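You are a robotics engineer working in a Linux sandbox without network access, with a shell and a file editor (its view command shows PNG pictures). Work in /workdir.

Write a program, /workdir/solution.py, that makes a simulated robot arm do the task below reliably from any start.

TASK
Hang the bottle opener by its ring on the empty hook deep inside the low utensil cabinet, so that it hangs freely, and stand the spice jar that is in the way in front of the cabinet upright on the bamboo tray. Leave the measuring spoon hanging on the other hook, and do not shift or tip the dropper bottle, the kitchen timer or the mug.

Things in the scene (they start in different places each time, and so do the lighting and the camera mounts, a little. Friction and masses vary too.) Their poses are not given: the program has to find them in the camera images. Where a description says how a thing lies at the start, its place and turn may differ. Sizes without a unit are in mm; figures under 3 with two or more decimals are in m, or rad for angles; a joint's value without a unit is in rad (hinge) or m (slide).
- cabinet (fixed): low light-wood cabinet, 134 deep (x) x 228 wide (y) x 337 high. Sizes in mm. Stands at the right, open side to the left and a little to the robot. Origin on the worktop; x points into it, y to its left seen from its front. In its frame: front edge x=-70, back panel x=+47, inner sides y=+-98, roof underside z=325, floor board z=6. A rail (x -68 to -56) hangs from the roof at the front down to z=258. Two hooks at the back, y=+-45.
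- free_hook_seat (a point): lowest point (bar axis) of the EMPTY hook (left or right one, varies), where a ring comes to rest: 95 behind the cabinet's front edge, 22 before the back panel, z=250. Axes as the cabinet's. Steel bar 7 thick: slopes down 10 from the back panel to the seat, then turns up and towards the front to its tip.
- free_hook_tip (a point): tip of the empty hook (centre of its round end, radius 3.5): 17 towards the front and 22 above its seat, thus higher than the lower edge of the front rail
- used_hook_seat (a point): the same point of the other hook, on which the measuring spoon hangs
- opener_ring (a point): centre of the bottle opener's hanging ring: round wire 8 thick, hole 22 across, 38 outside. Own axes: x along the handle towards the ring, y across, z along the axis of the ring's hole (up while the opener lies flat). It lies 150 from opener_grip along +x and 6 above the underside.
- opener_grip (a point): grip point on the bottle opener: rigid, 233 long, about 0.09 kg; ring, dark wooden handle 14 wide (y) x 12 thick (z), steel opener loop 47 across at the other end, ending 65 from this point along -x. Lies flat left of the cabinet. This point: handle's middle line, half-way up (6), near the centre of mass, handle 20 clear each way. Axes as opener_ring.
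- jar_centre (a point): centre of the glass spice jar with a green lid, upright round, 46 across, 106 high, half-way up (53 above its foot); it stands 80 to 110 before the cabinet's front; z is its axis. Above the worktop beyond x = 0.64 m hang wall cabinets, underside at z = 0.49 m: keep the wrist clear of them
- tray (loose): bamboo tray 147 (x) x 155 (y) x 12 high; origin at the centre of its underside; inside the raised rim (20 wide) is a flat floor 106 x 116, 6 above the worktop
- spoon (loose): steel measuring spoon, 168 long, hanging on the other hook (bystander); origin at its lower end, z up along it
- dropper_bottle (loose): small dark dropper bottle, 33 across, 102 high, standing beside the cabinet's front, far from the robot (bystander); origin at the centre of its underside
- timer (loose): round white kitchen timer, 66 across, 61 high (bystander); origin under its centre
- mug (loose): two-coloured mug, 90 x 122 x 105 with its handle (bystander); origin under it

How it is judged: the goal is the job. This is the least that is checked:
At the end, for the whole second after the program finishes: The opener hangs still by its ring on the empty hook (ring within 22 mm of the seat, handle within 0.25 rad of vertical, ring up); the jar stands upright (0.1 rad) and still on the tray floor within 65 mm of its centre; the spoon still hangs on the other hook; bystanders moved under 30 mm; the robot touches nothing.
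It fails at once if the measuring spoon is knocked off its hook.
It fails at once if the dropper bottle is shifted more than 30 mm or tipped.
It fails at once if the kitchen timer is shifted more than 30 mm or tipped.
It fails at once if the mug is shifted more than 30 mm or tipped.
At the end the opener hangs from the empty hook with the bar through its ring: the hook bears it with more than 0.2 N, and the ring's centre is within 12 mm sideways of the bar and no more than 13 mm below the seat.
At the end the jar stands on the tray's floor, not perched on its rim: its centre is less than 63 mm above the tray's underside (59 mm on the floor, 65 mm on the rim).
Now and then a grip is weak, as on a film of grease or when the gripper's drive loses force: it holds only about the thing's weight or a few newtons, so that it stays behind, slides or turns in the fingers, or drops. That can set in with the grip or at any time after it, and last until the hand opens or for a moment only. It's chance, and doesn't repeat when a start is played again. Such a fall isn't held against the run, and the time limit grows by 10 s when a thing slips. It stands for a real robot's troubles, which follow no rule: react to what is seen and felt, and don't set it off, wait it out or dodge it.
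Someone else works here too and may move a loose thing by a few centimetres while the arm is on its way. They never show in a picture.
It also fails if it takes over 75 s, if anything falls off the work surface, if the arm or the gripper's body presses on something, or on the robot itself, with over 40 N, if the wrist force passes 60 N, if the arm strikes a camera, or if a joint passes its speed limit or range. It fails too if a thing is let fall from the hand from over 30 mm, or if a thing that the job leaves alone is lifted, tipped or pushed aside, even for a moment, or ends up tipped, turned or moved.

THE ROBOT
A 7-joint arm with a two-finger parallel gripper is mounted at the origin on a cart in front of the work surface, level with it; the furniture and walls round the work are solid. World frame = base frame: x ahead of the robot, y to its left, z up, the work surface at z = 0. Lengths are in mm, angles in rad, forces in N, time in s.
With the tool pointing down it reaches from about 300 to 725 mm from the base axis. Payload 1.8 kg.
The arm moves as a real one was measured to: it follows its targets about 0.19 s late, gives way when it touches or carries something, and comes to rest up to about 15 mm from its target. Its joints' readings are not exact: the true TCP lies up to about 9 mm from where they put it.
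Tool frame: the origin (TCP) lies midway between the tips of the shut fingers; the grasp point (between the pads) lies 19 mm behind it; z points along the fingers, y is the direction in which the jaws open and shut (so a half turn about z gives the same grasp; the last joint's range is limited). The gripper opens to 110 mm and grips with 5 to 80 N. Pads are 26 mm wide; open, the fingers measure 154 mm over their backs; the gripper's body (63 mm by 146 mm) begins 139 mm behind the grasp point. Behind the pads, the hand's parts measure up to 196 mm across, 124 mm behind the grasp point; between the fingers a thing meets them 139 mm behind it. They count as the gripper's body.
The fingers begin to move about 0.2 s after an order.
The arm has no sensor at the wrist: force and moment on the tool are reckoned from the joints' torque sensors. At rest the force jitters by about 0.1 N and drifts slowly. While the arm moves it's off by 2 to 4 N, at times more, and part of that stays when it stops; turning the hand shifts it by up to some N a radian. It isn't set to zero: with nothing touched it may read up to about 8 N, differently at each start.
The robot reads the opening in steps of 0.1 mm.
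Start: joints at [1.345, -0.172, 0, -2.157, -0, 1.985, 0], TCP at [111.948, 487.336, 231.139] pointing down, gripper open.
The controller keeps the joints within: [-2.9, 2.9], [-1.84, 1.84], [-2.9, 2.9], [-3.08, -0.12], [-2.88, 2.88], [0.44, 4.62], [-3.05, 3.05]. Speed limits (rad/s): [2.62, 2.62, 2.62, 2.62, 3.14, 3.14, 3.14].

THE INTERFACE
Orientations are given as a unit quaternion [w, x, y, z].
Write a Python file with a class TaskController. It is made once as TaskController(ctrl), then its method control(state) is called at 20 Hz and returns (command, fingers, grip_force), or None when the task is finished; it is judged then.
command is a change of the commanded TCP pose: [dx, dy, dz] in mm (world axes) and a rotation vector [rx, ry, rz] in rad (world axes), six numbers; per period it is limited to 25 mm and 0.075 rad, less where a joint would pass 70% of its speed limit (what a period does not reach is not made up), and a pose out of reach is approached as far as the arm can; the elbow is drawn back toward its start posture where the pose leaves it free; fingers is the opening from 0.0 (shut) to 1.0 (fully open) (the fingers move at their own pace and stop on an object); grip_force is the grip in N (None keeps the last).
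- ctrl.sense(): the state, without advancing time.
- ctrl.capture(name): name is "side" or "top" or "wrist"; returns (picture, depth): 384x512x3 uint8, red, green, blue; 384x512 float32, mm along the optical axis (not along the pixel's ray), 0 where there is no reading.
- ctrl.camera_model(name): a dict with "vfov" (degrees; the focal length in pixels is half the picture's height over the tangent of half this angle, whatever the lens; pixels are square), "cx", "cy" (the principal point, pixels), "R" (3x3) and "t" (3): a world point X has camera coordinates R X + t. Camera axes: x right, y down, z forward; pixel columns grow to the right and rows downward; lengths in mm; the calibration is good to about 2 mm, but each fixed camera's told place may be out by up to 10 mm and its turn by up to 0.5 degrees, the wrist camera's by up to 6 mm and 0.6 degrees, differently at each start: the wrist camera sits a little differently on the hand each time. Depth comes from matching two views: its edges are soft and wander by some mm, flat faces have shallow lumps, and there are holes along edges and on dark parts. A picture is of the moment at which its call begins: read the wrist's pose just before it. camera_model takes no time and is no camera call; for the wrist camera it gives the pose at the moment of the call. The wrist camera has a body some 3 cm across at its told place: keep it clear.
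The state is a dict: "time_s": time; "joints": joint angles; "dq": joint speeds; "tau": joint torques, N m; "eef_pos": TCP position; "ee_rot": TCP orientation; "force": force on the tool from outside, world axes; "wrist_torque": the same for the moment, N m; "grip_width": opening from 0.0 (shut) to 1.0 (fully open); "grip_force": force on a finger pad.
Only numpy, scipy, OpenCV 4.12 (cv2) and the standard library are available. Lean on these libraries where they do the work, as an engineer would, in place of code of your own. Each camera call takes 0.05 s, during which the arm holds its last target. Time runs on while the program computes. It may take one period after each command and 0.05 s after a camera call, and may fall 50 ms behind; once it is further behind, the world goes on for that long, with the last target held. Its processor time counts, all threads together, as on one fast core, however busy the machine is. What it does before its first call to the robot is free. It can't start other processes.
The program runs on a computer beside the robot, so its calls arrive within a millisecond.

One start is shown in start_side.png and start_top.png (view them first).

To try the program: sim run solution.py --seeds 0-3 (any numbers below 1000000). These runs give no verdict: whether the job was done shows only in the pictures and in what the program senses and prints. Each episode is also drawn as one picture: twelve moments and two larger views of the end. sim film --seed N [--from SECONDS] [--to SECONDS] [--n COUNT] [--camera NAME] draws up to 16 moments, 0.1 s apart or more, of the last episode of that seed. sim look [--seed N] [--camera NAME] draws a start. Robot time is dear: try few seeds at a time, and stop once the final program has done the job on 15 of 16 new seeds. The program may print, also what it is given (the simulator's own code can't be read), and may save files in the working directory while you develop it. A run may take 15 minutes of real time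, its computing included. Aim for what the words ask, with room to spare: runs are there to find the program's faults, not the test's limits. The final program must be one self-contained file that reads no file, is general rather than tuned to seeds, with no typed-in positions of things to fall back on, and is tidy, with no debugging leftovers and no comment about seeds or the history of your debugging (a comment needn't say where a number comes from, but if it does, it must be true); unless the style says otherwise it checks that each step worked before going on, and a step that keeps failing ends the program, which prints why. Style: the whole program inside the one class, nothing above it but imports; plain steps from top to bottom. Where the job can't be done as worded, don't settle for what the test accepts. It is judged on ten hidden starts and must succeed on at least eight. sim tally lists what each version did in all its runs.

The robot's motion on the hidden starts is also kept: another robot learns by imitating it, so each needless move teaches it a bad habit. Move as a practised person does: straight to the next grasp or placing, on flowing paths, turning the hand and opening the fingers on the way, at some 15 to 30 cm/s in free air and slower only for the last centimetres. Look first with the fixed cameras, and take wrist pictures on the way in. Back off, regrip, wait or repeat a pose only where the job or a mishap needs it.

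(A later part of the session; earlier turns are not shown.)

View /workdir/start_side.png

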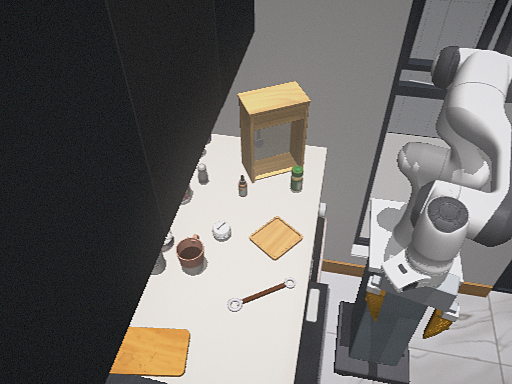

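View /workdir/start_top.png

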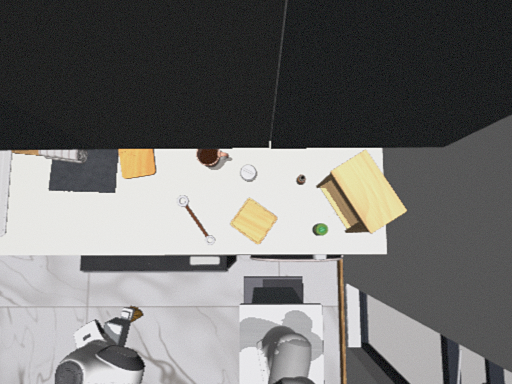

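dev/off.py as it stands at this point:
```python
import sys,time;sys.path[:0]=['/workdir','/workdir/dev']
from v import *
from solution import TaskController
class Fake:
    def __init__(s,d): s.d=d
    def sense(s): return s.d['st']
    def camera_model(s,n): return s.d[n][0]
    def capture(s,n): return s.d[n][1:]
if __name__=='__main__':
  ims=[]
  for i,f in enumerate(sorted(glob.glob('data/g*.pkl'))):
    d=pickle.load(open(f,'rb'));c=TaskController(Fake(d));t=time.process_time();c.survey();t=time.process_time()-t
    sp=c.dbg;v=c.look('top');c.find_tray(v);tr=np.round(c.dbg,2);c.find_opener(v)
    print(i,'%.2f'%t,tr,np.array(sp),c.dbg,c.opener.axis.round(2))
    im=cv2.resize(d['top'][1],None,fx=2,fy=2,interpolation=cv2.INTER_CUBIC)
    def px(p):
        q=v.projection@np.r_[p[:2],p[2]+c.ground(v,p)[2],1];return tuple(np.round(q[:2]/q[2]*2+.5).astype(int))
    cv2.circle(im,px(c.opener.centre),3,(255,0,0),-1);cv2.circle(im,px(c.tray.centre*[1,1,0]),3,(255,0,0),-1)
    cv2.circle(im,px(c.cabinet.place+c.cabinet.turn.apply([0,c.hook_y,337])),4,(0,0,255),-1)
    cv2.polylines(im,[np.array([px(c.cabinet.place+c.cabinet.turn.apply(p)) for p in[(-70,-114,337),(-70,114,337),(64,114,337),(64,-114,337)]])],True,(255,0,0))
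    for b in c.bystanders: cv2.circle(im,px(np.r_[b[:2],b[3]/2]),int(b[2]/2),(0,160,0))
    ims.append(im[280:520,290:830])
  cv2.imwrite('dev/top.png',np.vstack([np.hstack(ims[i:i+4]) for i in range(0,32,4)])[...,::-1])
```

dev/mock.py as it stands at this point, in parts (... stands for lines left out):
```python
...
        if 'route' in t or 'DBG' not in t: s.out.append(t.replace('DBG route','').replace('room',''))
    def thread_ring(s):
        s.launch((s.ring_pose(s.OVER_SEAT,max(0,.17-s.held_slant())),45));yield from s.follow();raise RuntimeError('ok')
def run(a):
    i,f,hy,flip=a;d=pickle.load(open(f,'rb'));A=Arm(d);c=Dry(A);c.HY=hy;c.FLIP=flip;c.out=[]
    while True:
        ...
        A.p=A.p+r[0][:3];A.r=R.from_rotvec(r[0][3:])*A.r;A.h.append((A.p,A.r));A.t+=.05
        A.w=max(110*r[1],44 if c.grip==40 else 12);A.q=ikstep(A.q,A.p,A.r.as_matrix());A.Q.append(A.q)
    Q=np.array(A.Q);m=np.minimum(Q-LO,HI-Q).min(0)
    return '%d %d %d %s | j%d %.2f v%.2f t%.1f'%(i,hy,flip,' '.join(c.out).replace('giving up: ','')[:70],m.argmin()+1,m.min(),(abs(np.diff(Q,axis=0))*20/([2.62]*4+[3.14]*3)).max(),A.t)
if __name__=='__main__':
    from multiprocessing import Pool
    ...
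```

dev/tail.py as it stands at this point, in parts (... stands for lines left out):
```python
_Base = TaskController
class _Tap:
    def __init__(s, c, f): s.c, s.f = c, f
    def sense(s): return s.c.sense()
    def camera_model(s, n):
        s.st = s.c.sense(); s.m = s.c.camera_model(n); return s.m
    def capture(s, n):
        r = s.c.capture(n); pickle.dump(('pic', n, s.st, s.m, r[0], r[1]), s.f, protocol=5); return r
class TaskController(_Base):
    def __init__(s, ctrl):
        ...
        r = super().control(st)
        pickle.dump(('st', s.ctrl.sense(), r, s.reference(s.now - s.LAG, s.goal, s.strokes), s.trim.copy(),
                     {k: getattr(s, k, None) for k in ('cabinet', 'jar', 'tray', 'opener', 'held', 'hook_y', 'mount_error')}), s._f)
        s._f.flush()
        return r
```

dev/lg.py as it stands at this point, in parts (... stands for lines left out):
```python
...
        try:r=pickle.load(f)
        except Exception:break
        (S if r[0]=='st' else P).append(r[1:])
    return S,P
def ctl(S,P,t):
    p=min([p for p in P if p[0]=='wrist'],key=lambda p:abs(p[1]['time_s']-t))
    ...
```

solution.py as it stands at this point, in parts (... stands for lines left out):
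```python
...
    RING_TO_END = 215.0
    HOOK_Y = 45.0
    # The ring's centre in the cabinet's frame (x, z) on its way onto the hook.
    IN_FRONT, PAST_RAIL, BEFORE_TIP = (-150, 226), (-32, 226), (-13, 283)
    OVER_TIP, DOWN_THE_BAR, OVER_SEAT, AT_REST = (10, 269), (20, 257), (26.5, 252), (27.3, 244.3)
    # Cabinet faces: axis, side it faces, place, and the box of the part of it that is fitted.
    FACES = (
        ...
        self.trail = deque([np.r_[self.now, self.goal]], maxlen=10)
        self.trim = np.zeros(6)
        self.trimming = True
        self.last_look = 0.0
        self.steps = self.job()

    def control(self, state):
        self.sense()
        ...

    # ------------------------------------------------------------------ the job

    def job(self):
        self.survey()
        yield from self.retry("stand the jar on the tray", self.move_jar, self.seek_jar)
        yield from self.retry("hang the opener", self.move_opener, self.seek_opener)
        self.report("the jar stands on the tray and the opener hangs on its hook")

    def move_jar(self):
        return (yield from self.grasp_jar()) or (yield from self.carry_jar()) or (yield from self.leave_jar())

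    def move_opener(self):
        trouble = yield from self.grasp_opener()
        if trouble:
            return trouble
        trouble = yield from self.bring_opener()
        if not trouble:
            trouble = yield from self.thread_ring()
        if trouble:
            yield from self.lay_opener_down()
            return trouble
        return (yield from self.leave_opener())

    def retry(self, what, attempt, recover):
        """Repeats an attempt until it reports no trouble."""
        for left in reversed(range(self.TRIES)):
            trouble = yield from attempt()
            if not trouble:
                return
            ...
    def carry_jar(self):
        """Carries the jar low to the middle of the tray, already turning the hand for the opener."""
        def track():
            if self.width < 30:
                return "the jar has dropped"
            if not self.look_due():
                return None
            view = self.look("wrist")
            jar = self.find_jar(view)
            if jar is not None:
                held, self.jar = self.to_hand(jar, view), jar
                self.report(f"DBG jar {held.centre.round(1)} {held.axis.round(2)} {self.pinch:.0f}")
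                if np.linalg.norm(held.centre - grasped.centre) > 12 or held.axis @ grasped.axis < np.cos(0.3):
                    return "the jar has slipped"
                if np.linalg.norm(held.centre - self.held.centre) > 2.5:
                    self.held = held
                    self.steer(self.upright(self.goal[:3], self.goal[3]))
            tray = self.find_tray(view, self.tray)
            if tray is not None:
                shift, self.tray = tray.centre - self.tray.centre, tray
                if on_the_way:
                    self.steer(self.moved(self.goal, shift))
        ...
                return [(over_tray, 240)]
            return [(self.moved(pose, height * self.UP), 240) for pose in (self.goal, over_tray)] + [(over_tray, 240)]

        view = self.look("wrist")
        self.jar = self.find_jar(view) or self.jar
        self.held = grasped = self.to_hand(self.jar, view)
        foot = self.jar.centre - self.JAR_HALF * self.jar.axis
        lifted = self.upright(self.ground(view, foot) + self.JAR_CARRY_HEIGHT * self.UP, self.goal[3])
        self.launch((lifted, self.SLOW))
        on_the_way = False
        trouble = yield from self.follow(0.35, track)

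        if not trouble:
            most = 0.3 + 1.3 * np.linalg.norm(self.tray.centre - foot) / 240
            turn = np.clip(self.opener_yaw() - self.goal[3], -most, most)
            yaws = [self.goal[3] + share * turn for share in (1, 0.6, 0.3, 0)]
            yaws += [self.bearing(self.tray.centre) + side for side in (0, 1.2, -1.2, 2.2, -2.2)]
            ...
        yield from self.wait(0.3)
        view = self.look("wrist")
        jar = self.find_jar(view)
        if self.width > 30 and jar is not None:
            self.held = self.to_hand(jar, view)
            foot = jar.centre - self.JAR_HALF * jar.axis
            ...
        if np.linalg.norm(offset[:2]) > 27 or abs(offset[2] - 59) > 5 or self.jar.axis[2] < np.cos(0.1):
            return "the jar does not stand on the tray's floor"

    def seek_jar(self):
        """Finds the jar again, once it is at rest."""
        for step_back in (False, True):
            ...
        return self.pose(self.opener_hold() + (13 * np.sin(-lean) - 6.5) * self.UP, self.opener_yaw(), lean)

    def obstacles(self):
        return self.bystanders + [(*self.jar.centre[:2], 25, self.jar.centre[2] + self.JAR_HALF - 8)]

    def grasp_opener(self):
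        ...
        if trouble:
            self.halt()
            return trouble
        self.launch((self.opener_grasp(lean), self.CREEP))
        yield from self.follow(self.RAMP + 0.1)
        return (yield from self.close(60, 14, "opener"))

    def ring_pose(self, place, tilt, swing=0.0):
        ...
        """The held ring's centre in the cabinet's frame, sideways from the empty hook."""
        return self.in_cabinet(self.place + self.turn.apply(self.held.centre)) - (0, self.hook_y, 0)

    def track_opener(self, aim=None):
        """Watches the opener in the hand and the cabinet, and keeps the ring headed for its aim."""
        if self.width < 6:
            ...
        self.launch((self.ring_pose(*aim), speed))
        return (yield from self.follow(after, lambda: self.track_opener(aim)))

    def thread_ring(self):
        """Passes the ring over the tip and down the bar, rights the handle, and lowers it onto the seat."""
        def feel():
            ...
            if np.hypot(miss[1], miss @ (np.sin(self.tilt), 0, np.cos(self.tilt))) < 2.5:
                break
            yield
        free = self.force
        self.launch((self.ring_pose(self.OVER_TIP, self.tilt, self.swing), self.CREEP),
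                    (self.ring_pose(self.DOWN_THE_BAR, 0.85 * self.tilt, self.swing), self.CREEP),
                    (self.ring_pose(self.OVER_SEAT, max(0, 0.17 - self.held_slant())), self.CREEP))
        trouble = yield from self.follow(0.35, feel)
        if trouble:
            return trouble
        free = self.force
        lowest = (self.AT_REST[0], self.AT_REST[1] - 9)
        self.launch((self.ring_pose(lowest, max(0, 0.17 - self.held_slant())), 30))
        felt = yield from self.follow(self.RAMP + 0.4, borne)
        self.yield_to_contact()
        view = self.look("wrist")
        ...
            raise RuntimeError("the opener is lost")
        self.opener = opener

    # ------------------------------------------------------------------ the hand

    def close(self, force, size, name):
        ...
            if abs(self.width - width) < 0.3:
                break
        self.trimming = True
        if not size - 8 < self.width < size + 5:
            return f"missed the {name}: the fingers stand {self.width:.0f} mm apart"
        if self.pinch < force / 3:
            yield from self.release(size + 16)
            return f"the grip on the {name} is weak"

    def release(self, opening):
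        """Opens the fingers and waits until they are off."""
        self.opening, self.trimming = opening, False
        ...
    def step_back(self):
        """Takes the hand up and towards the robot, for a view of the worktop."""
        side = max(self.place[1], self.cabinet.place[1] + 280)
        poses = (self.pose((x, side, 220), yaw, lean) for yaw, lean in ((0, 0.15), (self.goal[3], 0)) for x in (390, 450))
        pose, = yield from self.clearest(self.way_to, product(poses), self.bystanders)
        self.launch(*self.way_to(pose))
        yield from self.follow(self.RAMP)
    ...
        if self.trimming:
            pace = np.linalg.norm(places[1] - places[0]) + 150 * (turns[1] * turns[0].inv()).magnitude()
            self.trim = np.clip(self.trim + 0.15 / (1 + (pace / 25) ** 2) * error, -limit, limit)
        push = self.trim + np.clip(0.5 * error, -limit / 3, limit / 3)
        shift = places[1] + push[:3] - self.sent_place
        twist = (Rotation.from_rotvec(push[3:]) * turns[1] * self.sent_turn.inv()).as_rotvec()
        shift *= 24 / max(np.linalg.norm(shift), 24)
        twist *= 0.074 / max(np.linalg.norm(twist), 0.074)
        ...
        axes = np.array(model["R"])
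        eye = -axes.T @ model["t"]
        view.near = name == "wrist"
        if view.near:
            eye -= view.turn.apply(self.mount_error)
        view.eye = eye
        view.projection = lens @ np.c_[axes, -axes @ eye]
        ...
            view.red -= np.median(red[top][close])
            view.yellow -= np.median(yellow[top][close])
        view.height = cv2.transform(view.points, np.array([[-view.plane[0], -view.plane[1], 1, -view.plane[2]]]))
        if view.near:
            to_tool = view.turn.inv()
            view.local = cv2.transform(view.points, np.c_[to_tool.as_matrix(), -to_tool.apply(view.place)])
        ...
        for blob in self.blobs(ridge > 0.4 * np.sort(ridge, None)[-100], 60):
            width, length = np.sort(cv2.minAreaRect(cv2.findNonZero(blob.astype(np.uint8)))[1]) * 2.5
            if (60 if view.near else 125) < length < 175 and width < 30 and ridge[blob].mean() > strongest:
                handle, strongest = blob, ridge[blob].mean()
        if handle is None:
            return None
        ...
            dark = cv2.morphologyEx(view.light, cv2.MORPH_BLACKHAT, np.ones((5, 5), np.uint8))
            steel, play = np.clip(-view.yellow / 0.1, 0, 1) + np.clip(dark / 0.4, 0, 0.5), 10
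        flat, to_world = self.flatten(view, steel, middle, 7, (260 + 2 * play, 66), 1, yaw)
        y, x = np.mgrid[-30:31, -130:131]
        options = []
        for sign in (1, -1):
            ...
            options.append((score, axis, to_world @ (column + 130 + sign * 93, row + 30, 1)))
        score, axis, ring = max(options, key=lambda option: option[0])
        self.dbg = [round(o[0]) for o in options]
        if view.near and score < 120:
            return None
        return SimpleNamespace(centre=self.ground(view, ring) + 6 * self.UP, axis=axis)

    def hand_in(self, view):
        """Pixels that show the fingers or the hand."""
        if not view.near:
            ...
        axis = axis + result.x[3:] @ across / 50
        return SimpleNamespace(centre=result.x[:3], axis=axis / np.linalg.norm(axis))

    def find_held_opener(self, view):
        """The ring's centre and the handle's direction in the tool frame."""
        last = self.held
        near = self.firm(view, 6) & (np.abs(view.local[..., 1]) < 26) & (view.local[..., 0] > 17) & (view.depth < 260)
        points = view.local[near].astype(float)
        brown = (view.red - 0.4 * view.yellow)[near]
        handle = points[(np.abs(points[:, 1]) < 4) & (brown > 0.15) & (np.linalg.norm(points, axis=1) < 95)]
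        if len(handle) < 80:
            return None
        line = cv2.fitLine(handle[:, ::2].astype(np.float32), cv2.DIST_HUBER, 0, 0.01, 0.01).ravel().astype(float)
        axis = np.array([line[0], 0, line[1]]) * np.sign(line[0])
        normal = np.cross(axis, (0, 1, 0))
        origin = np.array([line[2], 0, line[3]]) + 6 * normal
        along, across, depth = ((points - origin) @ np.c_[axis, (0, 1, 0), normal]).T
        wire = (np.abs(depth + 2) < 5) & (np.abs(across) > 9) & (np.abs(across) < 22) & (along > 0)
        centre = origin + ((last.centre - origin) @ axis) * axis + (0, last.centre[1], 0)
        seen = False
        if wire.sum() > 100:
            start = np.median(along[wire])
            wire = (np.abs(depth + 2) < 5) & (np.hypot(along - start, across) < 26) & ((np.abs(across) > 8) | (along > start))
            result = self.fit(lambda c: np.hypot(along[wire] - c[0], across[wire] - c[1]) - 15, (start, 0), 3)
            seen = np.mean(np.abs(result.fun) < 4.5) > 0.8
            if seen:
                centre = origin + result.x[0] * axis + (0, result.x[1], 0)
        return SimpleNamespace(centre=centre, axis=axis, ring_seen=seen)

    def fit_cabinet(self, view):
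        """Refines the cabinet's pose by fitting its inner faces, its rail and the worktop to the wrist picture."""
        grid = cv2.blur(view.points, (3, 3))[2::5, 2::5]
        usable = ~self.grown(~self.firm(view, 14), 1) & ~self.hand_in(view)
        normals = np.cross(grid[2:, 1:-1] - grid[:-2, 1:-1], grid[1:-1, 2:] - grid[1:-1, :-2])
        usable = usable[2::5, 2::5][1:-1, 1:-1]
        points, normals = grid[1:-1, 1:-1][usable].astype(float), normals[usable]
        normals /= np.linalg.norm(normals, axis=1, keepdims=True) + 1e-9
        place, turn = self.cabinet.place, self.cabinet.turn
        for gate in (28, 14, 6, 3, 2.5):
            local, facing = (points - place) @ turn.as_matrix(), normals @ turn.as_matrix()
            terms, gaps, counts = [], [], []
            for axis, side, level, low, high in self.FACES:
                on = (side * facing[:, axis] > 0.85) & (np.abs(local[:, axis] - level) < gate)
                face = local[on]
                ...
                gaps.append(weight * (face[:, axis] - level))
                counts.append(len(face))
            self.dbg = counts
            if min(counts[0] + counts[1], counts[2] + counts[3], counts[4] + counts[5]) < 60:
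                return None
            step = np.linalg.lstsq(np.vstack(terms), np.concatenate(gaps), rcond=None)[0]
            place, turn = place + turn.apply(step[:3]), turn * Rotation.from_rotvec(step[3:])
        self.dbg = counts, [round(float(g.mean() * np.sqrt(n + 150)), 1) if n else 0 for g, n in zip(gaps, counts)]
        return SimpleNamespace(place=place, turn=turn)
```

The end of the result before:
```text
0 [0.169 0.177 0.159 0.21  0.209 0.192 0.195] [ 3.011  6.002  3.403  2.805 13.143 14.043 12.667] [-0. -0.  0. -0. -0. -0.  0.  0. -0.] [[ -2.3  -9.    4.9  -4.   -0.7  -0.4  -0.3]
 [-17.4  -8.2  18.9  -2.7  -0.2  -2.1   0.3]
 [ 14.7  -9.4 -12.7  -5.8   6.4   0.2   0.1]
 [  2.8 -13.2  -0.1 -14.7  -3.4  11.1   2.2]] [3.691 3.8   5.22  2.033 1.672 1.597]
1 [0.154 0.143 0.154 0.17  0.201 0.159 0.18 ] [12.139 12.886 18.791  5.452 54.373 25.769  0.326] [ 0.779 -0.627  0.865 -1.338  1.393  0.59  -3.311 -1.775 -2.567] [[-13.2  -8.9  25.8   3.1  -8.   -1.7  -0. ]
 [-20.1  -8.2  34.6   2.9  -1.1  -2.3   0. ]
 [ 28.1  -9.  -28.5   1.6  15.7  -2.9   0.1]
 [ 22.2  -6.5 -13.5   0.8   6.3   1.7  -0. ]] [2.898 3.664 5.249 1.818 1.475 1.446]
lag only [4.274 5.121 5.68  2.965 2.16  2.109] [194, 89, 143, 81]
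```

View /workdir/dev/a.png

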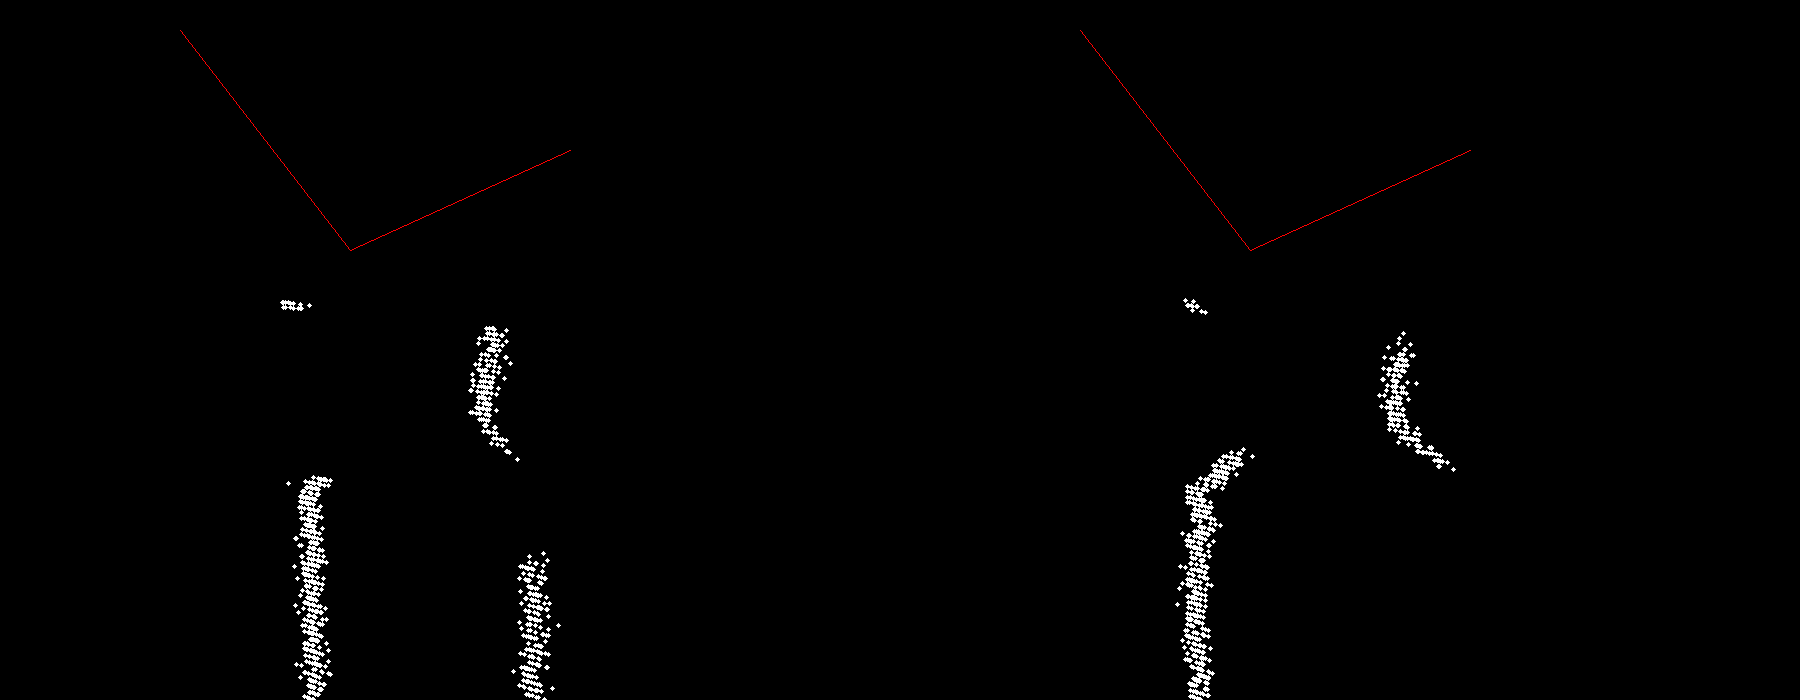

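```bash
cd /workdir; cat > dev/p12.py <<'E'
import sys;sys.path.insert(0,'dev')
from lg import *
S,P=load('17468833');print(S[-1][4]['opener'],S[-1][4]['jar']);c=ctl(S,P,15.8);v=c.look('wrist');print(c.find_opener(v),c.dbg)
def shape(pts): return np.vstack([np.linspace([a[0],0,a[1]],[b[0],0,b[1]],30) for a,b in zip(pts,pts[1:])])
bars=[shape([(47,260),(25,250),(8,272)]),shape([(47,260),(25,250),(13,256),(8,272)]),shape([(47,260),(25,250),(18,252),(12,259),(8,272)])]
def clr(bar,x,z,a):
    h=np.array([np.sin(a),0,np.cos(a)]);n=np.array([np.cos(a),0,-np.sin(a)]);d=bar-[x,0,z]
    return np.hypot(np.hypot(d@h,d[:,1])-15,d@n).min()-7.5
for a in(.55,.47,.3,.0):
    print(a,end=': ')
    for z in(272,268,264,260,256,253,251):
        xs=np.arange(2,29);xs=xs[abs(xs-np.interp(z,[250,272],[23,8]))<8];cc=[min(clr(b,x,z,a) for b in bars) for x in xs];print((int(xs[np.argmax(cc)]),z),round(max(cc),1),end=' ')
    print()
E
python3 dev/p12.py; sed -i "s/v%.2f t%.1f'/v%.2f t%.1f %s'/; s/.max(),A.t)/.max(),A.t,np.unravel_index((abs(np.diff(Q,axis=0))\/([2.62]*4+[3.14]*3)).argmax(),(len(Q)-1,7)))/" dev/mock.py;  OMP_NUM_THREADS=1 OPENBLAS_NUM_THREADS=1 python3 dev/mock.py | grep -E "v0.[89]"
```

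```text
namespace(centre=array([673.338, -52.907,  20.222]), axis=array([ 0.479, -0.878,  0.   ])) namespace(centre=array([512.063, 139.085,  63.942]), axis=array([-0.034,  0.009,  0.999]))
namespace(centre=array([673.338, -52.907,  20.222]), axis=array([ 0.479, -0.878,  0.   ])) [153, 73]
0.55: (5, 272) 6.2 (8, 268) 4.3 (11, 264) 3.4 (14, 260) 3.6 (18, 256) 4.3 (21, 253) 5.2 (21, 251) 3.5 
0.47: (4, 272) 6.2 (8, 268) 4.1 (11, 264) 2.8 (14, 260) 3.5 (18, 256) 4.1 (22, 253) 5.2 (22, 251) 4.0 
0.3: (2, 272) 6.7 (7, 268) 3.2 (10, 264) 1.5 (15, 260) 2.3 (19, 256) 3.4 (23, 253) 5.0 (25, 251) 4.6 
0.0: (2, 272) 2.6 (3, 268) 2.9 (6, 264) -0.2 (15, 260) -0.1 (21, 256) 2.2 (28, 253) 4.9 (28, 251) 4.7 
1 45 0  1  38  1  78  1  21  5  1 ok | j4 0.32 v0.87 t18.1 (np.int64(267), np.int64(6))
7 45 1  1  37  1  49  1  20  21  4 ok | j4 0.27 v0.86 t18.9 (np.int64(289), np.int64(1))
9 45 1  1  44  1  67  1  19  1  7 ok | j4 0.34 v0.84 t19.0 (np.int64(280), np.int64(6))
13 45 1  1  53  1  43  1  20  1  1 ok | j4 0.31 v0.80 t19.6 (np.int64(290), np.int64(6))
29 45 1  1  17  1  49  5  22  21  7 ok | j4 0.38 v0.83 t17.3 (np.int64(248), np.int64(6))
```

```bash
cd /workdir; cat > dev/patch3.py <<'E'
s=open('solution.py').read()
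def rep(a,b):
    global s
    assert s.count(a)==1,(s.count(a),a)
    s=s.replace(a,b)
def span(a,b,new):
    global s
    i=s.index(a);j=s.index(b,i);s=s[:i]+new+s[j:]
rep('(10, 269), (20, 257), (26.5, 252), (27.3, 244.3)','(8, 269), (18, 256), (24.5, 251), (25, 242.5)')
rep('(-13, 283)','(-14, 282)')
span('    def job(self)','    def retry(','''    def job(self):
        self.survey()
        yield from self.retry("stand the jar on the tray", self.move_jar, self.seek_jar)
        yield from self.retry("hang the opener", self.move_opener, self.seek_opener)
        if self.jar_upset:
            self.report(self.jar_upset)
            yield from self.seek_jar()
            yield from self.retry("stand the jar on the tray again", self.move_jar, self.seek_jar)
        self.report("the jar stands on the tray and the opener hangs on its hook")

    def move_jar(self):
        return (yield from self.grasp_jar()) or (yield from self.carry_jar()) or (yield from self.leave_jar())

    def move_opener(self):
        trouble = yield from self.grasp_opener()
        if trouble:
            return trouble
        trouble = (yield from self.bring_opener()) or (yield from self.hook_ring())
        if trouble and not self.hand_empty():
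            self.report(trouble)
            yield from self.lay_opener_down()
            return "the opener has to be taken anew"
        return trouble or (yield from self.leave_opener())

''')
rep('''        self.last_look = 0.0
''','''        self.last_look = 0.0
        self.jar_upset = None
''')
rep('''            if self.width < 30:
                return "the jar has dropped"''','''            if self.width < 20:
                return "the jar has dropped"''')
rep('if self.width > 30 and jar is not None','if self.width > 20 and jar is not None')
span('''        view = self.look("wrist")
        self.jar = self.find_jar(view) or self.jar
        self.tray =''','    def seek_jar','''        view = self.look("wrist")
        self.jar = self.find_jar(view) or self.jar
        return self.check_jar(view)

    def check_jar(self, view):
        self.tray = self.find_tray(view, self.tray) or self.tray
        off_centre = np.linalg.norm((self.jar.centre - self.tray.centre)[:2])
        height = (self.jar.centre - self.ground(view, self.jar.centre))[2]
        self.report(f"DBG placed {off_centre:.1f} {height:.1f} {self.jar.axis.round(2)}")
        if off_centre > 40 or not 55 < height < 62 or self.jar.axis[2] < np.cos(0.09):
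            return "the jar does not stand on the tray's floor"

''')
rep('''        return self.bystanders + [(*self.jar.centre[:2], 25, self.jar.centre[2] + self.JAR_HALF - 8)]''',
'''        upright = abs(self.jar.axis[2])
        return self.bystanders + [(*self.jar.centre[:2], 55 - 32 * upright, self.jar.centre[2] + 23 + 22 * upright)]''')
rep('''        self.launch((self.opener_grasp(lean), self.CREEP))
        yield from self.follow(self.RAMP + 0.1)
''','''        free = self.force
        self.launch((self.opener_grasp(lean), self.CREEP))
        if (yield from self.follow(self.RAMP + 0.1, lambda: self.force[2] - free[2] > 8)):
            self.yield_to_contact()
''')
span('    def track_opener(','    # ------------------------------------------------------------------ the hand','''    def check_hold(self):
        """Whether the opener still lies in the fingers in a way that lets it be hung."""
        if self.hand_empty():
            return "the opener has dropped"
        if not -0.1 < self.held_slant() < 0.62 or not 85 < np.linalg.norm(self.held.centre) < 150:
            return "the opener has slipped in the fingers"

    def track_opener(self, aim):
        """Watches the opener in the hand and the cabinet, and keeps the ring headed for its aim."""
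        if self.look_due():
            view = self.look("wrist")
            self.held = self.find_held_opener(view) or self.held
            if self.in_cabinet(view.eye)[0] > -560 and self.angles_of(view.turn)[2] > 0.2:
                self.cabinet = self.fit_cabinet(view) or self.cabinet
            self.report(f"DBG ring {self.held.centre.round(1)} {self.held_slant():.2f} g{self.pinch:.0f} w{self.width:.1f} tip {(self.cabinet.place + self.cabinet.turn.apply((8, self.hook_y, 272))).round(1)} at {self.ring_now().round(1)}")
            if not self.check_hold():
                self.steer(self.ring_pose(*aim))
        return self.check_hold()

    def threading_tilt(self):
        """As square to the hook's bar as the rail lets the fingers be."""
        return min(0.5, 0.88 - self.held_slant())

    def bring_opener(self):
        """Lifts the opener and turns it ring up in front of the cabinet."""
        def route(swing, tilt, lift, inward):
            front = self.ring_pose(self.IN_FRONT, tilt, swing)
            raised = self.moved(self.goal, (-inward, 0.6 * inward, lift))
            legs = [(raised, self.FAST)]
            if raised[3] > 0:
                # Leaning the hand while it points away from the robot would straighten the wrist.
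                turned = raised + (front - raised) * (raised[3] + 0.45) / max(raised[3] - front[3], raised[3] + 0.5)
                turned[5] = min(turned[5], 0.1)
                legs.append((self.moved(turned, (-inward / 2, 0, 0)), self.FAST))
            self.swing, self.tilt = swing, tilt
            return legs + [(front, self.FAST)] + [(self.ring_pose(*aim), speed) for aim, speed in self.way_in()[:2]]

        view = self.look("wrist")
        self.held = self.to_hand(self.opener, view)
        self.held = self.find_held_opener(view) or self.held
        self.launch((self.moved(self.goal, 40 * self.UP), 200))
        load = [(*(self.held.centre - back * self.held.axis), radius)
                for back, radius in ((0, 17), (45, 8), (80, 8), (150, 8), (193, 22))]
        ways = sorted(product((0, 0.2, 0.4), (0.6, 0.85, 1.05, 1.25), (50, 110, 170), (0, 50, 100)),
                      key=lambda way: np.dot(way, (5, 2, 0.012, 0.015)))
        way = yield from self.clearest(route, ways, self.obstacles(), load)
        self.launch(*route(*way)[:-2])
        trouble = yield from self.follow(0, lambda: self.track_opener((self.IN_FRONT, self.tilt, self.swing)))
        if trouble:
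            self.halt()
        return trouble

    def way_in(self):
        """Aims and speeds that take the ring under the rail, up, over the hook's tip and to its seat."""
        tilt = self.threading_tilt()
        return [((self.PAST_RAIL, (self.tilt + tilt) / 2, self.swing / 2), 170),
                ((self.BEFORE_TIP, tilt, self.swing / 4), 110),
                ((self.OVER_TIP, tilt, self.swing / 4), self.CREEP),
                ((self.DOWN_THE_BAR, 0.85 * tilt, self.swing / 4), self.CREEP),
                ((self.OVER_SEAT, max(0, 0.15 - self.held_slant()), 0), self.CREEP)]

    def hook_ring(self):
        """Puts the ring on the hook; if that fails, comes out the way it went in and tries again."""
        for _ in range(3):
            way_out = []
            trouble = (yield from self.thread_ring(way_out)) or (yield from self.seat_ring())
            if not trouble:
                return None
            self.halt()
            if self.hand_empty():
                return None
            self.report(trouble)
            self.launch(*reversed(way_out))
            yield from self.follow(0.3)
            self.held = self.find_held_opener(self.look("wrist")) or self.held
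            if self.check_hold():
                return self.check_hold()
        return trouble

    def thread_ring(self, way_out):
        def watch():
            if aim[0][0] > 0 and np.linalg.norm(self.force - free) > 10:
                return "the ring has met the hook"
            trouble = self.track_opener(aim)
            caught = aim[0] == self.OVER_SEAT and not self.hand_empty()
            return None if caught else trouble

        for aim, speed in self.way_in():
            way_out.append((self.goal, speed))
            free = self.force
            self.launch((self.ring_pose(*aim), speed))
            trouble = yield from self.follow(0.0, watch)
            if trouble:
                return trouble
            if aim[0] == self.BEFORE_TIP:
                upward = (np.sin(aim[1]), 0, np.cos(aim[1]))
                for _ in range(30):
                    miss = self.ring_now() - (aim[0][0], 0, aim[0][1])
                    if np.hypot(miss[1], miss @ upward) < 3.5:
                        break
                    trouble = watch()
                    if trouble:
                        return trouble
                    yield

    def seat_ring(self):
        """Lowers the ring until the hook is felt, or seen, to bear it."""
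        yield from self.follow(0.3)
        free = self.force
        self.launch((self.moved(self.goal, (self.AT_REST[1] - self.OVER_SEAT[1] - 9) * self.UP), 35))
        felt = yield from self.follow(self.RAMP + 0.4, lambda: self.force[2] - free[2] > 3.5)
        self.yield_to_contact()
        view = self.look("wrist")
        self.held = self.find_held_opener(view) or self.held
        self.cabinet = self.fit_cabinet(view) or self.cabinet
        miss = self.ring_now() - (self.AT_REST[0], 0, self.AT_REST[1])
        self.report(f"DBG seat {felt} {miss.round(1)} {self.held.centre.round(1)} {self.dbg}")
        if self.hand_empty() or np.linalg.norm(miss) > 8 or (not felt and miss[2] < -4.5):
            return "the ring is not on the hook"

    def leave_opener(self):
        """Lets go, draws the fingers straight out, and sees that the opener hangs still."""
        yield from self.release(30)
        self.launch((self.backed(self.goal, 105), 170))
        yield from self.follow(0.1)
        slopes = []
        for _ in range(50):
            slope = self.find_hanging_opener(self.look("wrist"))
            if slope is None:
                return "the opener does not hang on the hook"
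            slopes.append(slope)
            self.report(f"DBG slope {slope.round(3)}")
            if len(slopes) > 3 and np.ptp(slopes[-4:], axis=0).max() < 0.02:
                return None
            yield from self.wait(0.1)
        raise RuntimeError("the opener hangs on the hook but keeps swinging")

    def lay_opener_down(self):
        """Back where it lay: sets its lower end down and lowers the hand in an arc, the grip slack."""
        def arc(rise):
            place = end + length * (np.cos(rise) * self.heading(yaw) + np.sin(rise) * self.UP)
            return self.pose(place + (1 + 4 * np.sin(rise)) * self.UP, yaw, lean)

        def route(inward):
            return self.way_to(self.moved(arc(steepest), (-inward, 0, 50))) + [(arc(steepest), self.SLOW)]

        yaw, lean = self.opener_yaw(), -np.clip(self.held_slant(), 0, 0.3)
        end = self.opener.centre - self.RING_TO_END * self.opener.axis
        length = self.RING_TO_END - self.held.centre @ self.held.axis
        steepest = np.clip(self.held_slant() + lean, 0, 1.3)
        load = [(*(self.held.centre - back * self.held.axis), 20) for back in (0, 150, 193)]
        way = yield from self.clearest(route, product((0, 50)), self.obstacles(), load)
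        self.launch(*route(*way))
        if (yield from self.follow(self.RAMP, self.hand_empty)):
            return self.halt()
        self.grip = 6
        self.launch(*[(arc(rise), 110) for rise in np.linspace(steepest, 0, int(steepest / 0.4) + 2)[1:]])
        yield from self.follow(self.RAMP + 0.1)
        yield from self.release(50)
        self.launch((self.backed(self.goal, 45), self.SLOW))

    def seek_opener(self):
        """Finds the opener again, once it is at rest, and sees whether it has upset the jar."""
        self.opening = 70
        for step_back in (False, True):
            if step_back:
                yield from self.step_back()
            last = None
            for _ in range(8):
                yield from self.wait(0.2)
                view = self.look("wrist")
                opener = self.find_opener(view)
                if opener is None and step_back:
                    opener = self.find_opener(self.look("top")) or self.find_opener(self.look("side"))
                if opener is not None and last is not None and np.linalg.norm(opener.centre - last.centre) < 6:
                    self.opener, jar = opener, self.find_jar(view)
                    if jar is not None:
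                        self.jar = jar
                        self.jar_upset = self.check_jar(view)
                    return
                if opener is None and last is None and self.now > self.braking_time() + 1 and _ > 0:
                    break
                last = opener
        raise RuntimeError("the opener is lost")

''')
rep('''    def release(self''','''    def hand_empty(self):
        """A greasy handle may read thin, so the pads must also feel nothing."""
        return self.width < 2 and self.pinch < 2

    def release(self''')
rep('''        if not size - 8 < self.width < size + 5:
            return f"missed the {name}: the fingers stand {self.width:.0f} mm apart"
        if self.pinch < force / 3:
            yield from self.release(size + 16)
            return f"the grip on the {name} is weak"
''','''        if not size - 7 < self.width < size + 5 or self.pinch < force / 3:
            trouble = f"no firm grip on the {name}: {self.pinch:.0f} N at {self.width:.0f} mm"
            yield from self.release(size + 30)
            return trouble
''')
rep('''        poses = (self.pose((x, side, 220), yaw, lean) for yaw, lean in ((0, 0.15), (self.goal[3], 0)) for x in (390, 450))
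''','''        poses = (self.pose((x, side, 230), yaw, lean) for yaw, lean in ((0, 0.25), (self.goal[3], 0)) for x in (420, 470))
        self.opening = 100
''')
# opener detector
rep('''                handle, strongest = blob, ridge[blob].mean()''','''                handle, strongest, play = blob, ridge[blob].mean(), 8 + max(153 - length, 0) // 2''')
span('''        if view.near:
            steel, play''','''        y, x = np.mgrid''','''        def strip(image):
            return self.flatten(view, image, middle, 7, (260 + 2 * play, 66), 1, yaw)

        height, to_world = strip(view.height * (low & view.valid))
        bluish = np.clip(-strip(view.yellow * low)[0] / 0.1, 0, 1)
        kernel = np.ones((17, 17), np.uint8)
        if view.near:
            flat = 0.3 * bluish + np.clip(cv2.morphologyEx(height, cv2.MORPH_TOPHAT, kernel) / 7, 0, 1)
        else:
            flat = bluish + np.clip(cv2.morphologyEx(strip(view.light)[0], cv2.MORPH_BLACKHAT, kernel) / 0.4, 0, 0.5)
''')
span('''        if view.near and score < 120''','    def hand_in','''        if view.near and score < 150:
            return None
        column, row, _ = np.linalg.solve(to_world, ring - self.RING_TO_HOLD * np.r_[axis[:2], view.plane[:2] @ axis[:2]])
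        top = np.percentile(cv2.getRectSubPix(height, (21, 7), (column, row)), 75)
        raised = top - 12 if view.near and top > 15 else 0
        return SimpleNamespace(centre=self.ground(view, ring) + (6 + raised) * self.UP, axis=axis)

''')
rep('''        column, row, _ = np.linalg.solve(to_world, ring - self.RING_TO_HOLD * np.r_[axis[:2], view.plane[:2] @ axis[:2]])
''','''        column, row = np.linalg.solve(to_world[:2, :2], (ring - self.RING_TO_HOLD * axis - to_world[:, 2])[:2])
''')
span('    def find_held_opener','    def fit_cabinet','''    def find_held_opener(self, view):
        """The ring's centre and the handle's direction in the tool frame. Where the rail hides
        the ring, it is taken to be as far along the handle as before."""
        x, y, _ = cv2.split(view.local)
        near = self.firm(view, 6) & (np.abs(y) < 26) & (x > 8) & (view.depth < 270) & ~self.hand_in(view)
        points, brown = view.local[near].astype(float), (view.red - 0.4 * view.yellow)[near]
        handle = points[(np.abs(points[:, 1]) < 4) & (brown > 0.15) & (np.linalg.norm(points, axis=1) < 110)]
        if len(handle) < 40:
            return None
        dx, dz, x, z = cv2.fitLine(handle[:, ::2].astype(np.float32), cv2.DIST_HUBER, 0, 0.01, 0.01).ravel()
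        axis = np.array([dx, 0, dz], float) * np.sign(dx)
        normal = np.cross(axis, (0, 1, 0))
        origin = np.array([x, 0, z]) + 6 * normal
        origin -= (origin @ axis) * axis
        if np.linalg.norm(origin) > 45:
            return None
        along, across, depth = ((points - origin) @ np.c_[axis, (0, 1, 0), normal]).T
        steel = (np.abs(depth + 2) < 6) & (brown < 0.1) & (along > 20) & (along < 190)
        ring = (self.held.centre @ self.held.axis, self.held.centre[1])
        sides = steel & (np.abs(across) > 10) & (np.abs(across) < 21)
        if sides.sum() > 80:
            start = np.median(along[sides])
            wire = steel & (np.hypot(along - start, across) < 28)
            result = self.fit(lambda c: np.hypot(along[wire] - c[0], across[wire] - c[1]) - 15, (start + 3, 0), 3)
            if np.mean(np.abs(result.fun) < 4.5) > 0.8 and abs(result.x[1]) < 6:
                ring = result.x
        return SimpleNamespace(centre=origin + ring[0] * axis + (0, ring[1], 0), axis=axis)

    def find_hanging_opener(self, view):
        """The handle's slopes (inward, sideways) from the vertical, if it hangs under the empty hook."""
        brown = self.firm(view, 6) & (view.red - 0.4 * view.yellow > 0.2) & ~self.hand_in(view)
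        points = self.in_cabinet(view.points[brown]) - (self.AT_REST[0], self.hook_y, 0)
        points = points[(np.abs(points[:, :2]) < (24, 32)).all(1) & (points[:, 2] > 70) & (points[:, 2] < 240)]
        if len(points) < 100 or np.percentile(points[:, 2], 98) < 205:
            return None
        slopes, foot = np.polyfit(points[:, 2], points[:, :2], 1)
        return slopes if np.abs(slopes).max() < 0.25 and np.abs(foot + 220 * slopes).max() < 15 else None

''')
rep('''            if min(counts[0] + counts[1], counts[2] + counts[3], counts[4] + counts[5]) < 60:
                return None
            step = np.linalg.lstsq(np.vstack(terms), np.concatenate(gaps), rcond=None)[0]
''','''            if min(counts[0] + counts[1], counts[2] + counts[3]) < 60:
                return None
            # What the picture does not show, such as the height when the floor is out of view, stays as it was.
            terms.append(np.diag(np.repeat((0.2, 10), 3)))
            step = np.linalg.lstsq(np.vstack(terms), np.concatenate(gaps + [np.zeros(6)]), rcond=None)[0]
''')
rep('''        push = self.trim + np.clip(0.5 * error, -limit / 3, limit / 3)
''','''        push = self.trim + np.clip(0.5 * error, -limit / 3, limit / 3)
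        push[:3] += 2 * np.tanh((places[1] - places[0]) / 3)
''')
open('solution.py','w').write(s)
t=open('dev/tail.py').read().replace("r[0], r[1]), s.f","r[0], (r[1]*16).clip(0,65535).astype('u2')), s.f").replace("r = s.c.capture(n); pickle","r = s.c.capture(n); s.roll(); pickle")
t=t.replace("    def sense(s)","""    def roll(s):
        if s.f.tell() > 5e7: s.f.close(); s.f = open(s.f.name + '+', 'wb')
    def sense(s)""").replace("s._f)\n        s._f.flush()","s.ctrl.f)\n        s.ctrl.f.flush()")
open('dev/tail.py','w').write(t)
t=open('dev/lg.py').read()
i=t.index("    f=open(");j=t.index("    return S,P")
t=t[:i]+'''    S=[];P=[]
    for fn in sorted(glob.glob('/workdir/logs/%s.pkl*'%name)):
      f=open(fn,'rb')
      while True:
        try:r=pickle.load(f)
        except Exception:break
        if r[0]=='pic' and r[-1].dtype=='u2': r=r[:-1]+(r[-1].astype('f4')/16,)
        (S if r[0]=='st' else P).append(r[1:])
'''+t[j:]
open('dev/lg.py','w').write(t)
t=open('dev/mock.py').read()
i=t.index("    def thread_ring");j=t.index("def run(a)")
t=t[:i]+"    def seat_ring(s):\n        yield from s.follow();raise RuntimeError('ok')\n    def check_jar(s,v):pass\n"+t[j:]
open('dev/mock.py','w').write(t)
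E
python3 dev/patch3.py; export OMP_NUM_THREADS=1 OPENBLAS_NUM_THREADS=1; python3 dev/mock.py | grep -E " -[0-9]+ ok|v0.[6789]|no way|j. 0.0"; python3 dev/off.py | cut -d' ' -f1,7- | tr '\n' ';'; python3 dev/p12.py | head -2
cat > dev/p13.py <<'E'
import sys;sys.path.insert(0,'dev')
from lg import *
S,P=load(sys.argv[1])
for p in P:
    t=p[1]['time_s']
    if p[0]=='wrist' and float(sys.argv[2])<t<float(sys.argv[3]):
        c=ctl(S,P,t);c.dbg='';v=c.look('wrist');t0=time.process_time();r=eval(sys.argv[4]);print('%.2f'%t,'%.0fms'%(1e3*(time.process_time()-t0)),r,c.dbg)
E
python3 dev/p13.py 17468801 9.5 12 'c.find_opener(v,c.opener)'; python3 dev/p13.py 17468801 12 20 'c.find_held_opener(v)';python3 dev/p13.py 17468801 20 22 'c.find_hanging_opener(v)'; python3 dev/p13.py 17468801 13 22 '(lambda k:k and k.place+k.turn.apply([8,-45,272]))(c.fit_cabinet(v))'; df -h . | tail -1
```

```text
0 45 1  1  49  1  15  1  21  4  7 ok | j7 0.55 v0.66 t19.5 (np.int64(280), np.int64(6))
1 45 0  1  38  1  79  1  22  4  7 ok | j4 0.48 v0.77 t19.2 (np.int64(277), np.int64(6))
1 -45 0  1  38  1  79  1  22  1  6 ok | j4 0.34 v0.73 t19.1 (np.int64(277), np.int64(6))
4 45 1  1  35  1  15  1  22  1  7 ok | j4 0.34 v0.62 t19.2 (np.int64(280), np.int64(6))
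5 45 0  1  36  1  68  1  10  4  7 ok | j7 0.36 v0.97 t20.7 (np.int64(308), np.int64(6))
5 -45 0  1  36  1  68  1  10  4  7 ok | j4 0.22 v0.81 t20.7 (np.int64(309), np.int64(6))
5 45 1  1  36  1  24  3  10  4  7 ok | j4 0.49 v0.63 t18.5 (np.int64(262), np.int64(6))
6 45 0  1  8  1  23  1  1  108  -6 ok | j7 0.56 v0.47 t18.3 (np.int64(104), np.int64(6))
6 45 1  1  8  1  40  1  22  108  -5 ok | j7 0.63 v0.35 t17.5 (np.int64(245), np.int64(6))
7 45 1  1  37  1  49  1  22  22  4 ok | j4 0.54 v0.72 t19.7 (np.int64(287), np.int64(6))
8 -45 0  1  31  1  53  1  14  108  -1 ok | j4 0.10 v0.42 t19.0 (np.int64(276), np.int64(6))
9 45 1  1  44  1  67  1  20  1  7 ok | j4 0.52 v0.74 t19.9 (np.int64(289), np.int64(6))
10 45 1  1  18  1  45  1  26  1  7 ok | j4 0.24 v0.63 t19.6 (np.int64(289), np.int64(6))
11 45 0  1  34  1  72  1  15  1  7 ok | j4 0.46 v0.76 t20.4 (np.int64(302), np.int64(6))
11 -45 0  1  34  1  72  1  15  1  7 ok | j4 0.26 v0.67 t20.4 (np.int64(303), np.int64(6))
12 45 0  1  45  1  24  2  19  6  7 ok | j4 0.52 v0.75 t19.0 (np.int64(271), np.int64(6))
12 -45 0  1  45  1  24  2  19  1  7 ok | j7 0.39 v0.68 t19.1 (np.int64(271), np.int64(6))
13 45 1  1  53  1  43  1  22  1  7 ok | j7 0.52 v0.77 t20.3 (np.int64(298), np.int64(6))
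14 45 0  1  35  1  36  1  12  1  7 ok | j7 0.40 v0.61 t18.4 (np.int64(263), np.int64(6))
16 45 1  1  17  1  62  1  14  1  7 ok | j4 0.38 v0.79 t19.6 (np.int64(288), np.int64(6))
17 45 1  1  33  1  50  1  16  1  7 ok | j4 0.44 v0.80 t19.6 (np.int64(287), np.int64(6))
18 45 1  1  20  1  40  1  14  1  7 ok | j4 0.27 v0.64 t18.9 (np.int64(275), np.int64(6))
20 45 0  1  34  1  73  1  10  1  7 ok | j4 0.46 v0.78 t19.3 (np.int64(280), np.int64(6))
20 -45 0  1  34  1  73  1  10  1  7 ok | j4 0.24 v0.68 t19.3 (np.int64(281), np.int64(6))
21 45 0  4  2  1  36  1  27  108  -9 ok | j4 0.62 v0.61 t18.4 (np.int64(262), np.int64(6))
21 45 1  4  2  1  22  1  14  108  -9 ok | j4 0.62 v0.53 t18.0 (np.int64(110), np.int64(6))
22 45 1  1  28  1  68  1  6  10  4 ok | j7 0.22 v0.67 t19.4 (np.int64(283), np.int64(6))
23 45 1  1  49  1  55  1  20  1  7 ok | j7 0.55 v0.75 t18.6 (np.int64(263), np.int64(6))
26 45 1  1  14  1  62  1  21  1  7 ok | j4 0.25 v0.62 t19.2 (np.int64(280), np.int64(6))
27 45 1  1  32  1  56  1  0  4  7 ok | j4 0.34 v0.65 t19.4 (np.int64(285), np.int64(6))
28 45 0  1  26  1  69  1  21  1  7 ok | j4 0.43 v0.78 t18.7 (np.int64(267), np.int64(6))
28 -45 0  1  26  1  69  1  21  1  7 ok | j4 0.26 v0.71 t18.7 (np.int64(269), np.int64(6))
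29 45 1  1  17  1  50  2  1  22  7 ok | j7 0.62 v0.61 t18.0 (np.int64(253), np.int64(6))
31 45 0  1  10  1  57  1  10  1  7 ok | j4 0.30 v0.66 t19.5 (np.int64(287), np.int64(6))
0 0.84] [91.6  0.6] [407, 210] [ 0.16 -0.99  0.  ];1 0.85] [70.4  2.1] [277, 475] [-0.2   0.98 -0.  ];2 0.84] [84.2  0.6] [439, 231] [0.25 0.97 0.  ];3 0.81] [76.3  3.6] [561, 300] [ 0.68 -0.73  0.  ];4 0.84] [ 4.8 71.2] [190, 344] [-0.48 -0.88 -0.  ];5 0.85] [77.3  1.2] [294, 522] [-0.96 -0.27 -0.  ];6 0.86] [  0.3 102.1] [318, 587] [-0.28 -0.96 -0.  ];7 0.81] [55.   5.5] [413, 233] [ 0.44 -0.9   0.  ];8 0.82] [ 8.5 48.2] [254, 395] [-0.86  0.5  -0.  ];9 0.84] [93.5  0. ] [601, 321] [ 0.68 -0.73  0.  ];10 0.85] [ 9.4 86. ] [312, 547] [-0.11 -0.99 -0.  ];11 0.81] [ 0.  80.6] [218, 386] [-0.96  0.29 -0.  ];12 0.83] [41.6  9.4] [266, 143] [0.94 0.33 0.  ];13 0.83] [91.7  0. ] [146, 95] [ 0.73 -0.68  0.  ];14 0.84] [ 5.1 67.5] [99, 48] [0.49 0.87 0.  ];15 0.83] [ 0.  80.5] [550, 321] [ 0.31 -0.95  0.  ];16 0.81] [ 0.  94.6] [649, 342] [ 0.65 -0.76  0.  ];17 0.84] [ 0.3 84.2] [480, 293] [ 0.59 -0.81  0.  ];18 0.84] [72.5  1.9] [240, 142] [ 0.15 -0.99  0.  ];19 0.82] [ 0.  43.9] [166, 249] [-0.21 -0.98 -0.  ];20 0.81] [ 0.6 65.8] [290, 568] [-0.92  0.4  -0.  ];21 0.81] [ 0.3 64.3] [293, 563] [-0.3   0.95 -0.  ];22 0.84] [ 2.4 68.9] [376, 247] [1.   0.03 0.  ];23 0.84] [95.8  0.9] [357, 740] [-0.38 -0.92 -0.  ];24 0.85] [45.4  3.1] [93, 172] [-0.66  0.75 -0.  ];25 0.83] [10.3 66.8] [494, 265] [0.61 0.79 0.  ];26  0.83] [80.4  1.2] [405, 256] [ 0.14 -0.99  0.  ];27 0.83] [54.3  0.3] [227, 394] [-0.13 -0.99 -0.  ];28 0.84] [87.5  3.3] [247, 426] [-0.03  1.   -0.  ];29 0.82] [79.9  0. ] [443, 203] [ 0.76 -0.65  0.  ];30 0.83] [ 1.8 66.1] [203, 402] [-0.6 -0.8 -0. ];31 0.85] [85.5  0. ] [227, 362] [-0.63  0.78 -0.  ];namespace(centre=array([673.338, -52.907,  20.222]), axis=array([ 0.479, -0.878,  0.   ])) namespace(centre=array([512.063, 139.085,  63.942]), axis=array([-0.034,  0.009,  0.999]))
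namespace(centre=array([646.286,  -9.569,  31.515]), axis=array([ 0.479, -0.878,  0.   ])) [384, 224]
9.75 16ms None 
10.05 23ms namespace(centre=array([571.042, 171.019,  13.292]), axis=array([ 0.171, -0.985,  0.   ])) [568, 277]
10.35 21ms namespace(centre=array([569.099, 170.666,  12.193]), axis=array([ 0.169, -0.986,  0.   ])) [789, 317]
11.95 23ms namespace(centre=array([569.458, 173.159,  11.663]), axis=array([ 0.179, -0.984,  0.   ])) [525, 235]
12.25 27ms namespace(centre=array([114.684,  -0.935, -37.25 ]), axis=array([ 0.955,  0.   , -0.295])) 
12.55 16ms namespace(centre=array([114.368,  -0.821, -37.435]), axis=array([ 0.954,  0.   , -0.299])) 
12.85 15ms namespace(centre=array([114.18 ,  -0.848, -37.173]), axis=array([ 0.955,  0.   , -0.296])) 
13.15 13ms namespace(centre=array([114.339,  -0.819, -37.167]), axis=array([ 0.955,  0.   , -0.296])) 
13.45 14ms namespace(centre=array([114.384,  -0.986, -37.121]), axis=array([ 0.956,  0.   , -0.294])) 
13.75 14ms namespace(centre=array([114.28 ,  -1.016, -37.059]), axis=array([ 0.956,  0.   , -0.295])) 
14.05 14ms namespace(centre=array([114.276,  -0.924, -37.08 ]), axis=array([ 0.955,  0.   , -0.295])) 
14.35 11ms namespace(centre=array([114.294,  -0.94 , -36.953]), axis=array([ 0.956,  0.   , -0.293])) 
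14.65 11ms namespace(centre=array([114.362,  -0.903, -37.096]), axis=array([ 0.955,  0.   , -0.295])) 
14.95 14ms namespace(centre=array([114.202,  -0.886, -37.099]), axis=array([ 0.955,  0.   , -0.295])) 
15.25 7ms namespace(centre=array([114.145,  -0.861, -37.058]), axis=array([ 0.955,  0.   , -0.295])) 
15.55 9ms namespace(centre=array([113.153,  -0.861, -39.946]), axis=array([ 0.943,  0.   , -0.333])) 
15.85 9ms namespace(centre=array([ 89.569,  -0.861, -83.265]), axis=array([ 0.587,  0.   , -0.809])) 
19.65 10ms namespace(centre=array([114.126,  -0.949, -38.943]), axis=array([ 0.951,  0.   , -0.309])) 
21.35 12ms [ 0.005 -0.006] 
21.45 5ms [ 0.004 -0.004] 
21.55 5ms [ 0.008 -0.003] 
21.65 5ms [0.009 0.006] 
21.75 5ms [ 0.01  -0.004] 
21.85 5ms [ 0.009 -0.006] 
21.95 5ms [ 0.005 -0.008] 
13.15 19ms None [0, 0, 0, 0, 0, 0]
13.45 9ms None [0, 0, 0, 0, 0, 789]
13.75 6ms None [0, 0, 0, 0, 14, 1056]
14.05 6ms None [43, 0, 81, 6, 139, 1073]
14.35 13ms [ 521.921 -208.916  281.101] ([138, 0, 149, 7, 165, 999], [0.0, 0, -0.0, 0.5, 0.0, -0.0])
14.65 13ms [ 521.56  -209.326  280.834] ([286, 0, 321, 45, 187, 623], [0.0, 0, -0.1, 0.2, 0.1, -0.0])
14.95 20ms [ 520.865 -209.222  280.503] ([390, 0, 474, 101, 241, 266], [0.0, 0, -0.1, 0.2, 0.0, -0.0])
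15.25 20ms [ 520.702 -209.751  280.5  ] ([272, 448, 384, 72, 180, 131], [-0.1, 0.1, -0.1, 0.1, 0.1, -0.1])
15.55 21ms [ 520.799 -210.018  280.878] ([132, 852, 280, 34, 75, 58], [-0.1, 0.0, -0.0, 0.0, 0.1, -0.2])
15.85 20ms [ 520.977 -210.134  281.223] ([111, 895, 270, 24, 45, 46], [-0.0, 0.0, -0.0, 0.2, 0.0, -0.0])
19.65 22ms [ 520.926 -207.699  277.794] ([949, 0, 356, 293, 10, 0], [-0.0, 0, -0.1, 0.1, -0.1, 0])
21.35 20ms [ 523.393 -206.978  278.728] ([483, 558, 438, 32, 81, 0], [-0.0, 0.0, -0.0, 0.1, 0.0, 0])
21.45 19ms [ 523.364 -206.995  278.639] ([448, 608, 405, 31, 86, 0], [-0.0, 0.0, -0.1, 0.3, 0.0, 0])
21.55 15ms [ 523.39  -206.98   278.565] ([485, 598, 409, 38, 78, 0], [-0.0, 0.0, -0.0, 0.2, 0.0, 0])
21.65 13ms [ 523.411 -206.97   278.491] ([456, 612, 423, 25, 80, 0], [-0.0, 0.0, -0.0, 0.2, -0.0, 0])
21.75 13ms [ 523.331 -207.013  278.643] ([431, 575, 379, 26, 86, 0], [-0.0, 0.0, -0.0, 0.1, -0.0, 0])
21.85 13ms [ 523.289 -206.99   278.795] ([431, 600, 393, 26, 80, 0], [-0.0, 0.0, -0.0, 0.1, 0.0, 0])
21.95 14ms [ 523.468 -206.962  278.604] ([464, 641, 414, 28, 87, 0], [-0.0, 0.0, -0.0, 0.2, 0.0, 0])
/dev/vda        252G  2.8G   79G   4% /
```

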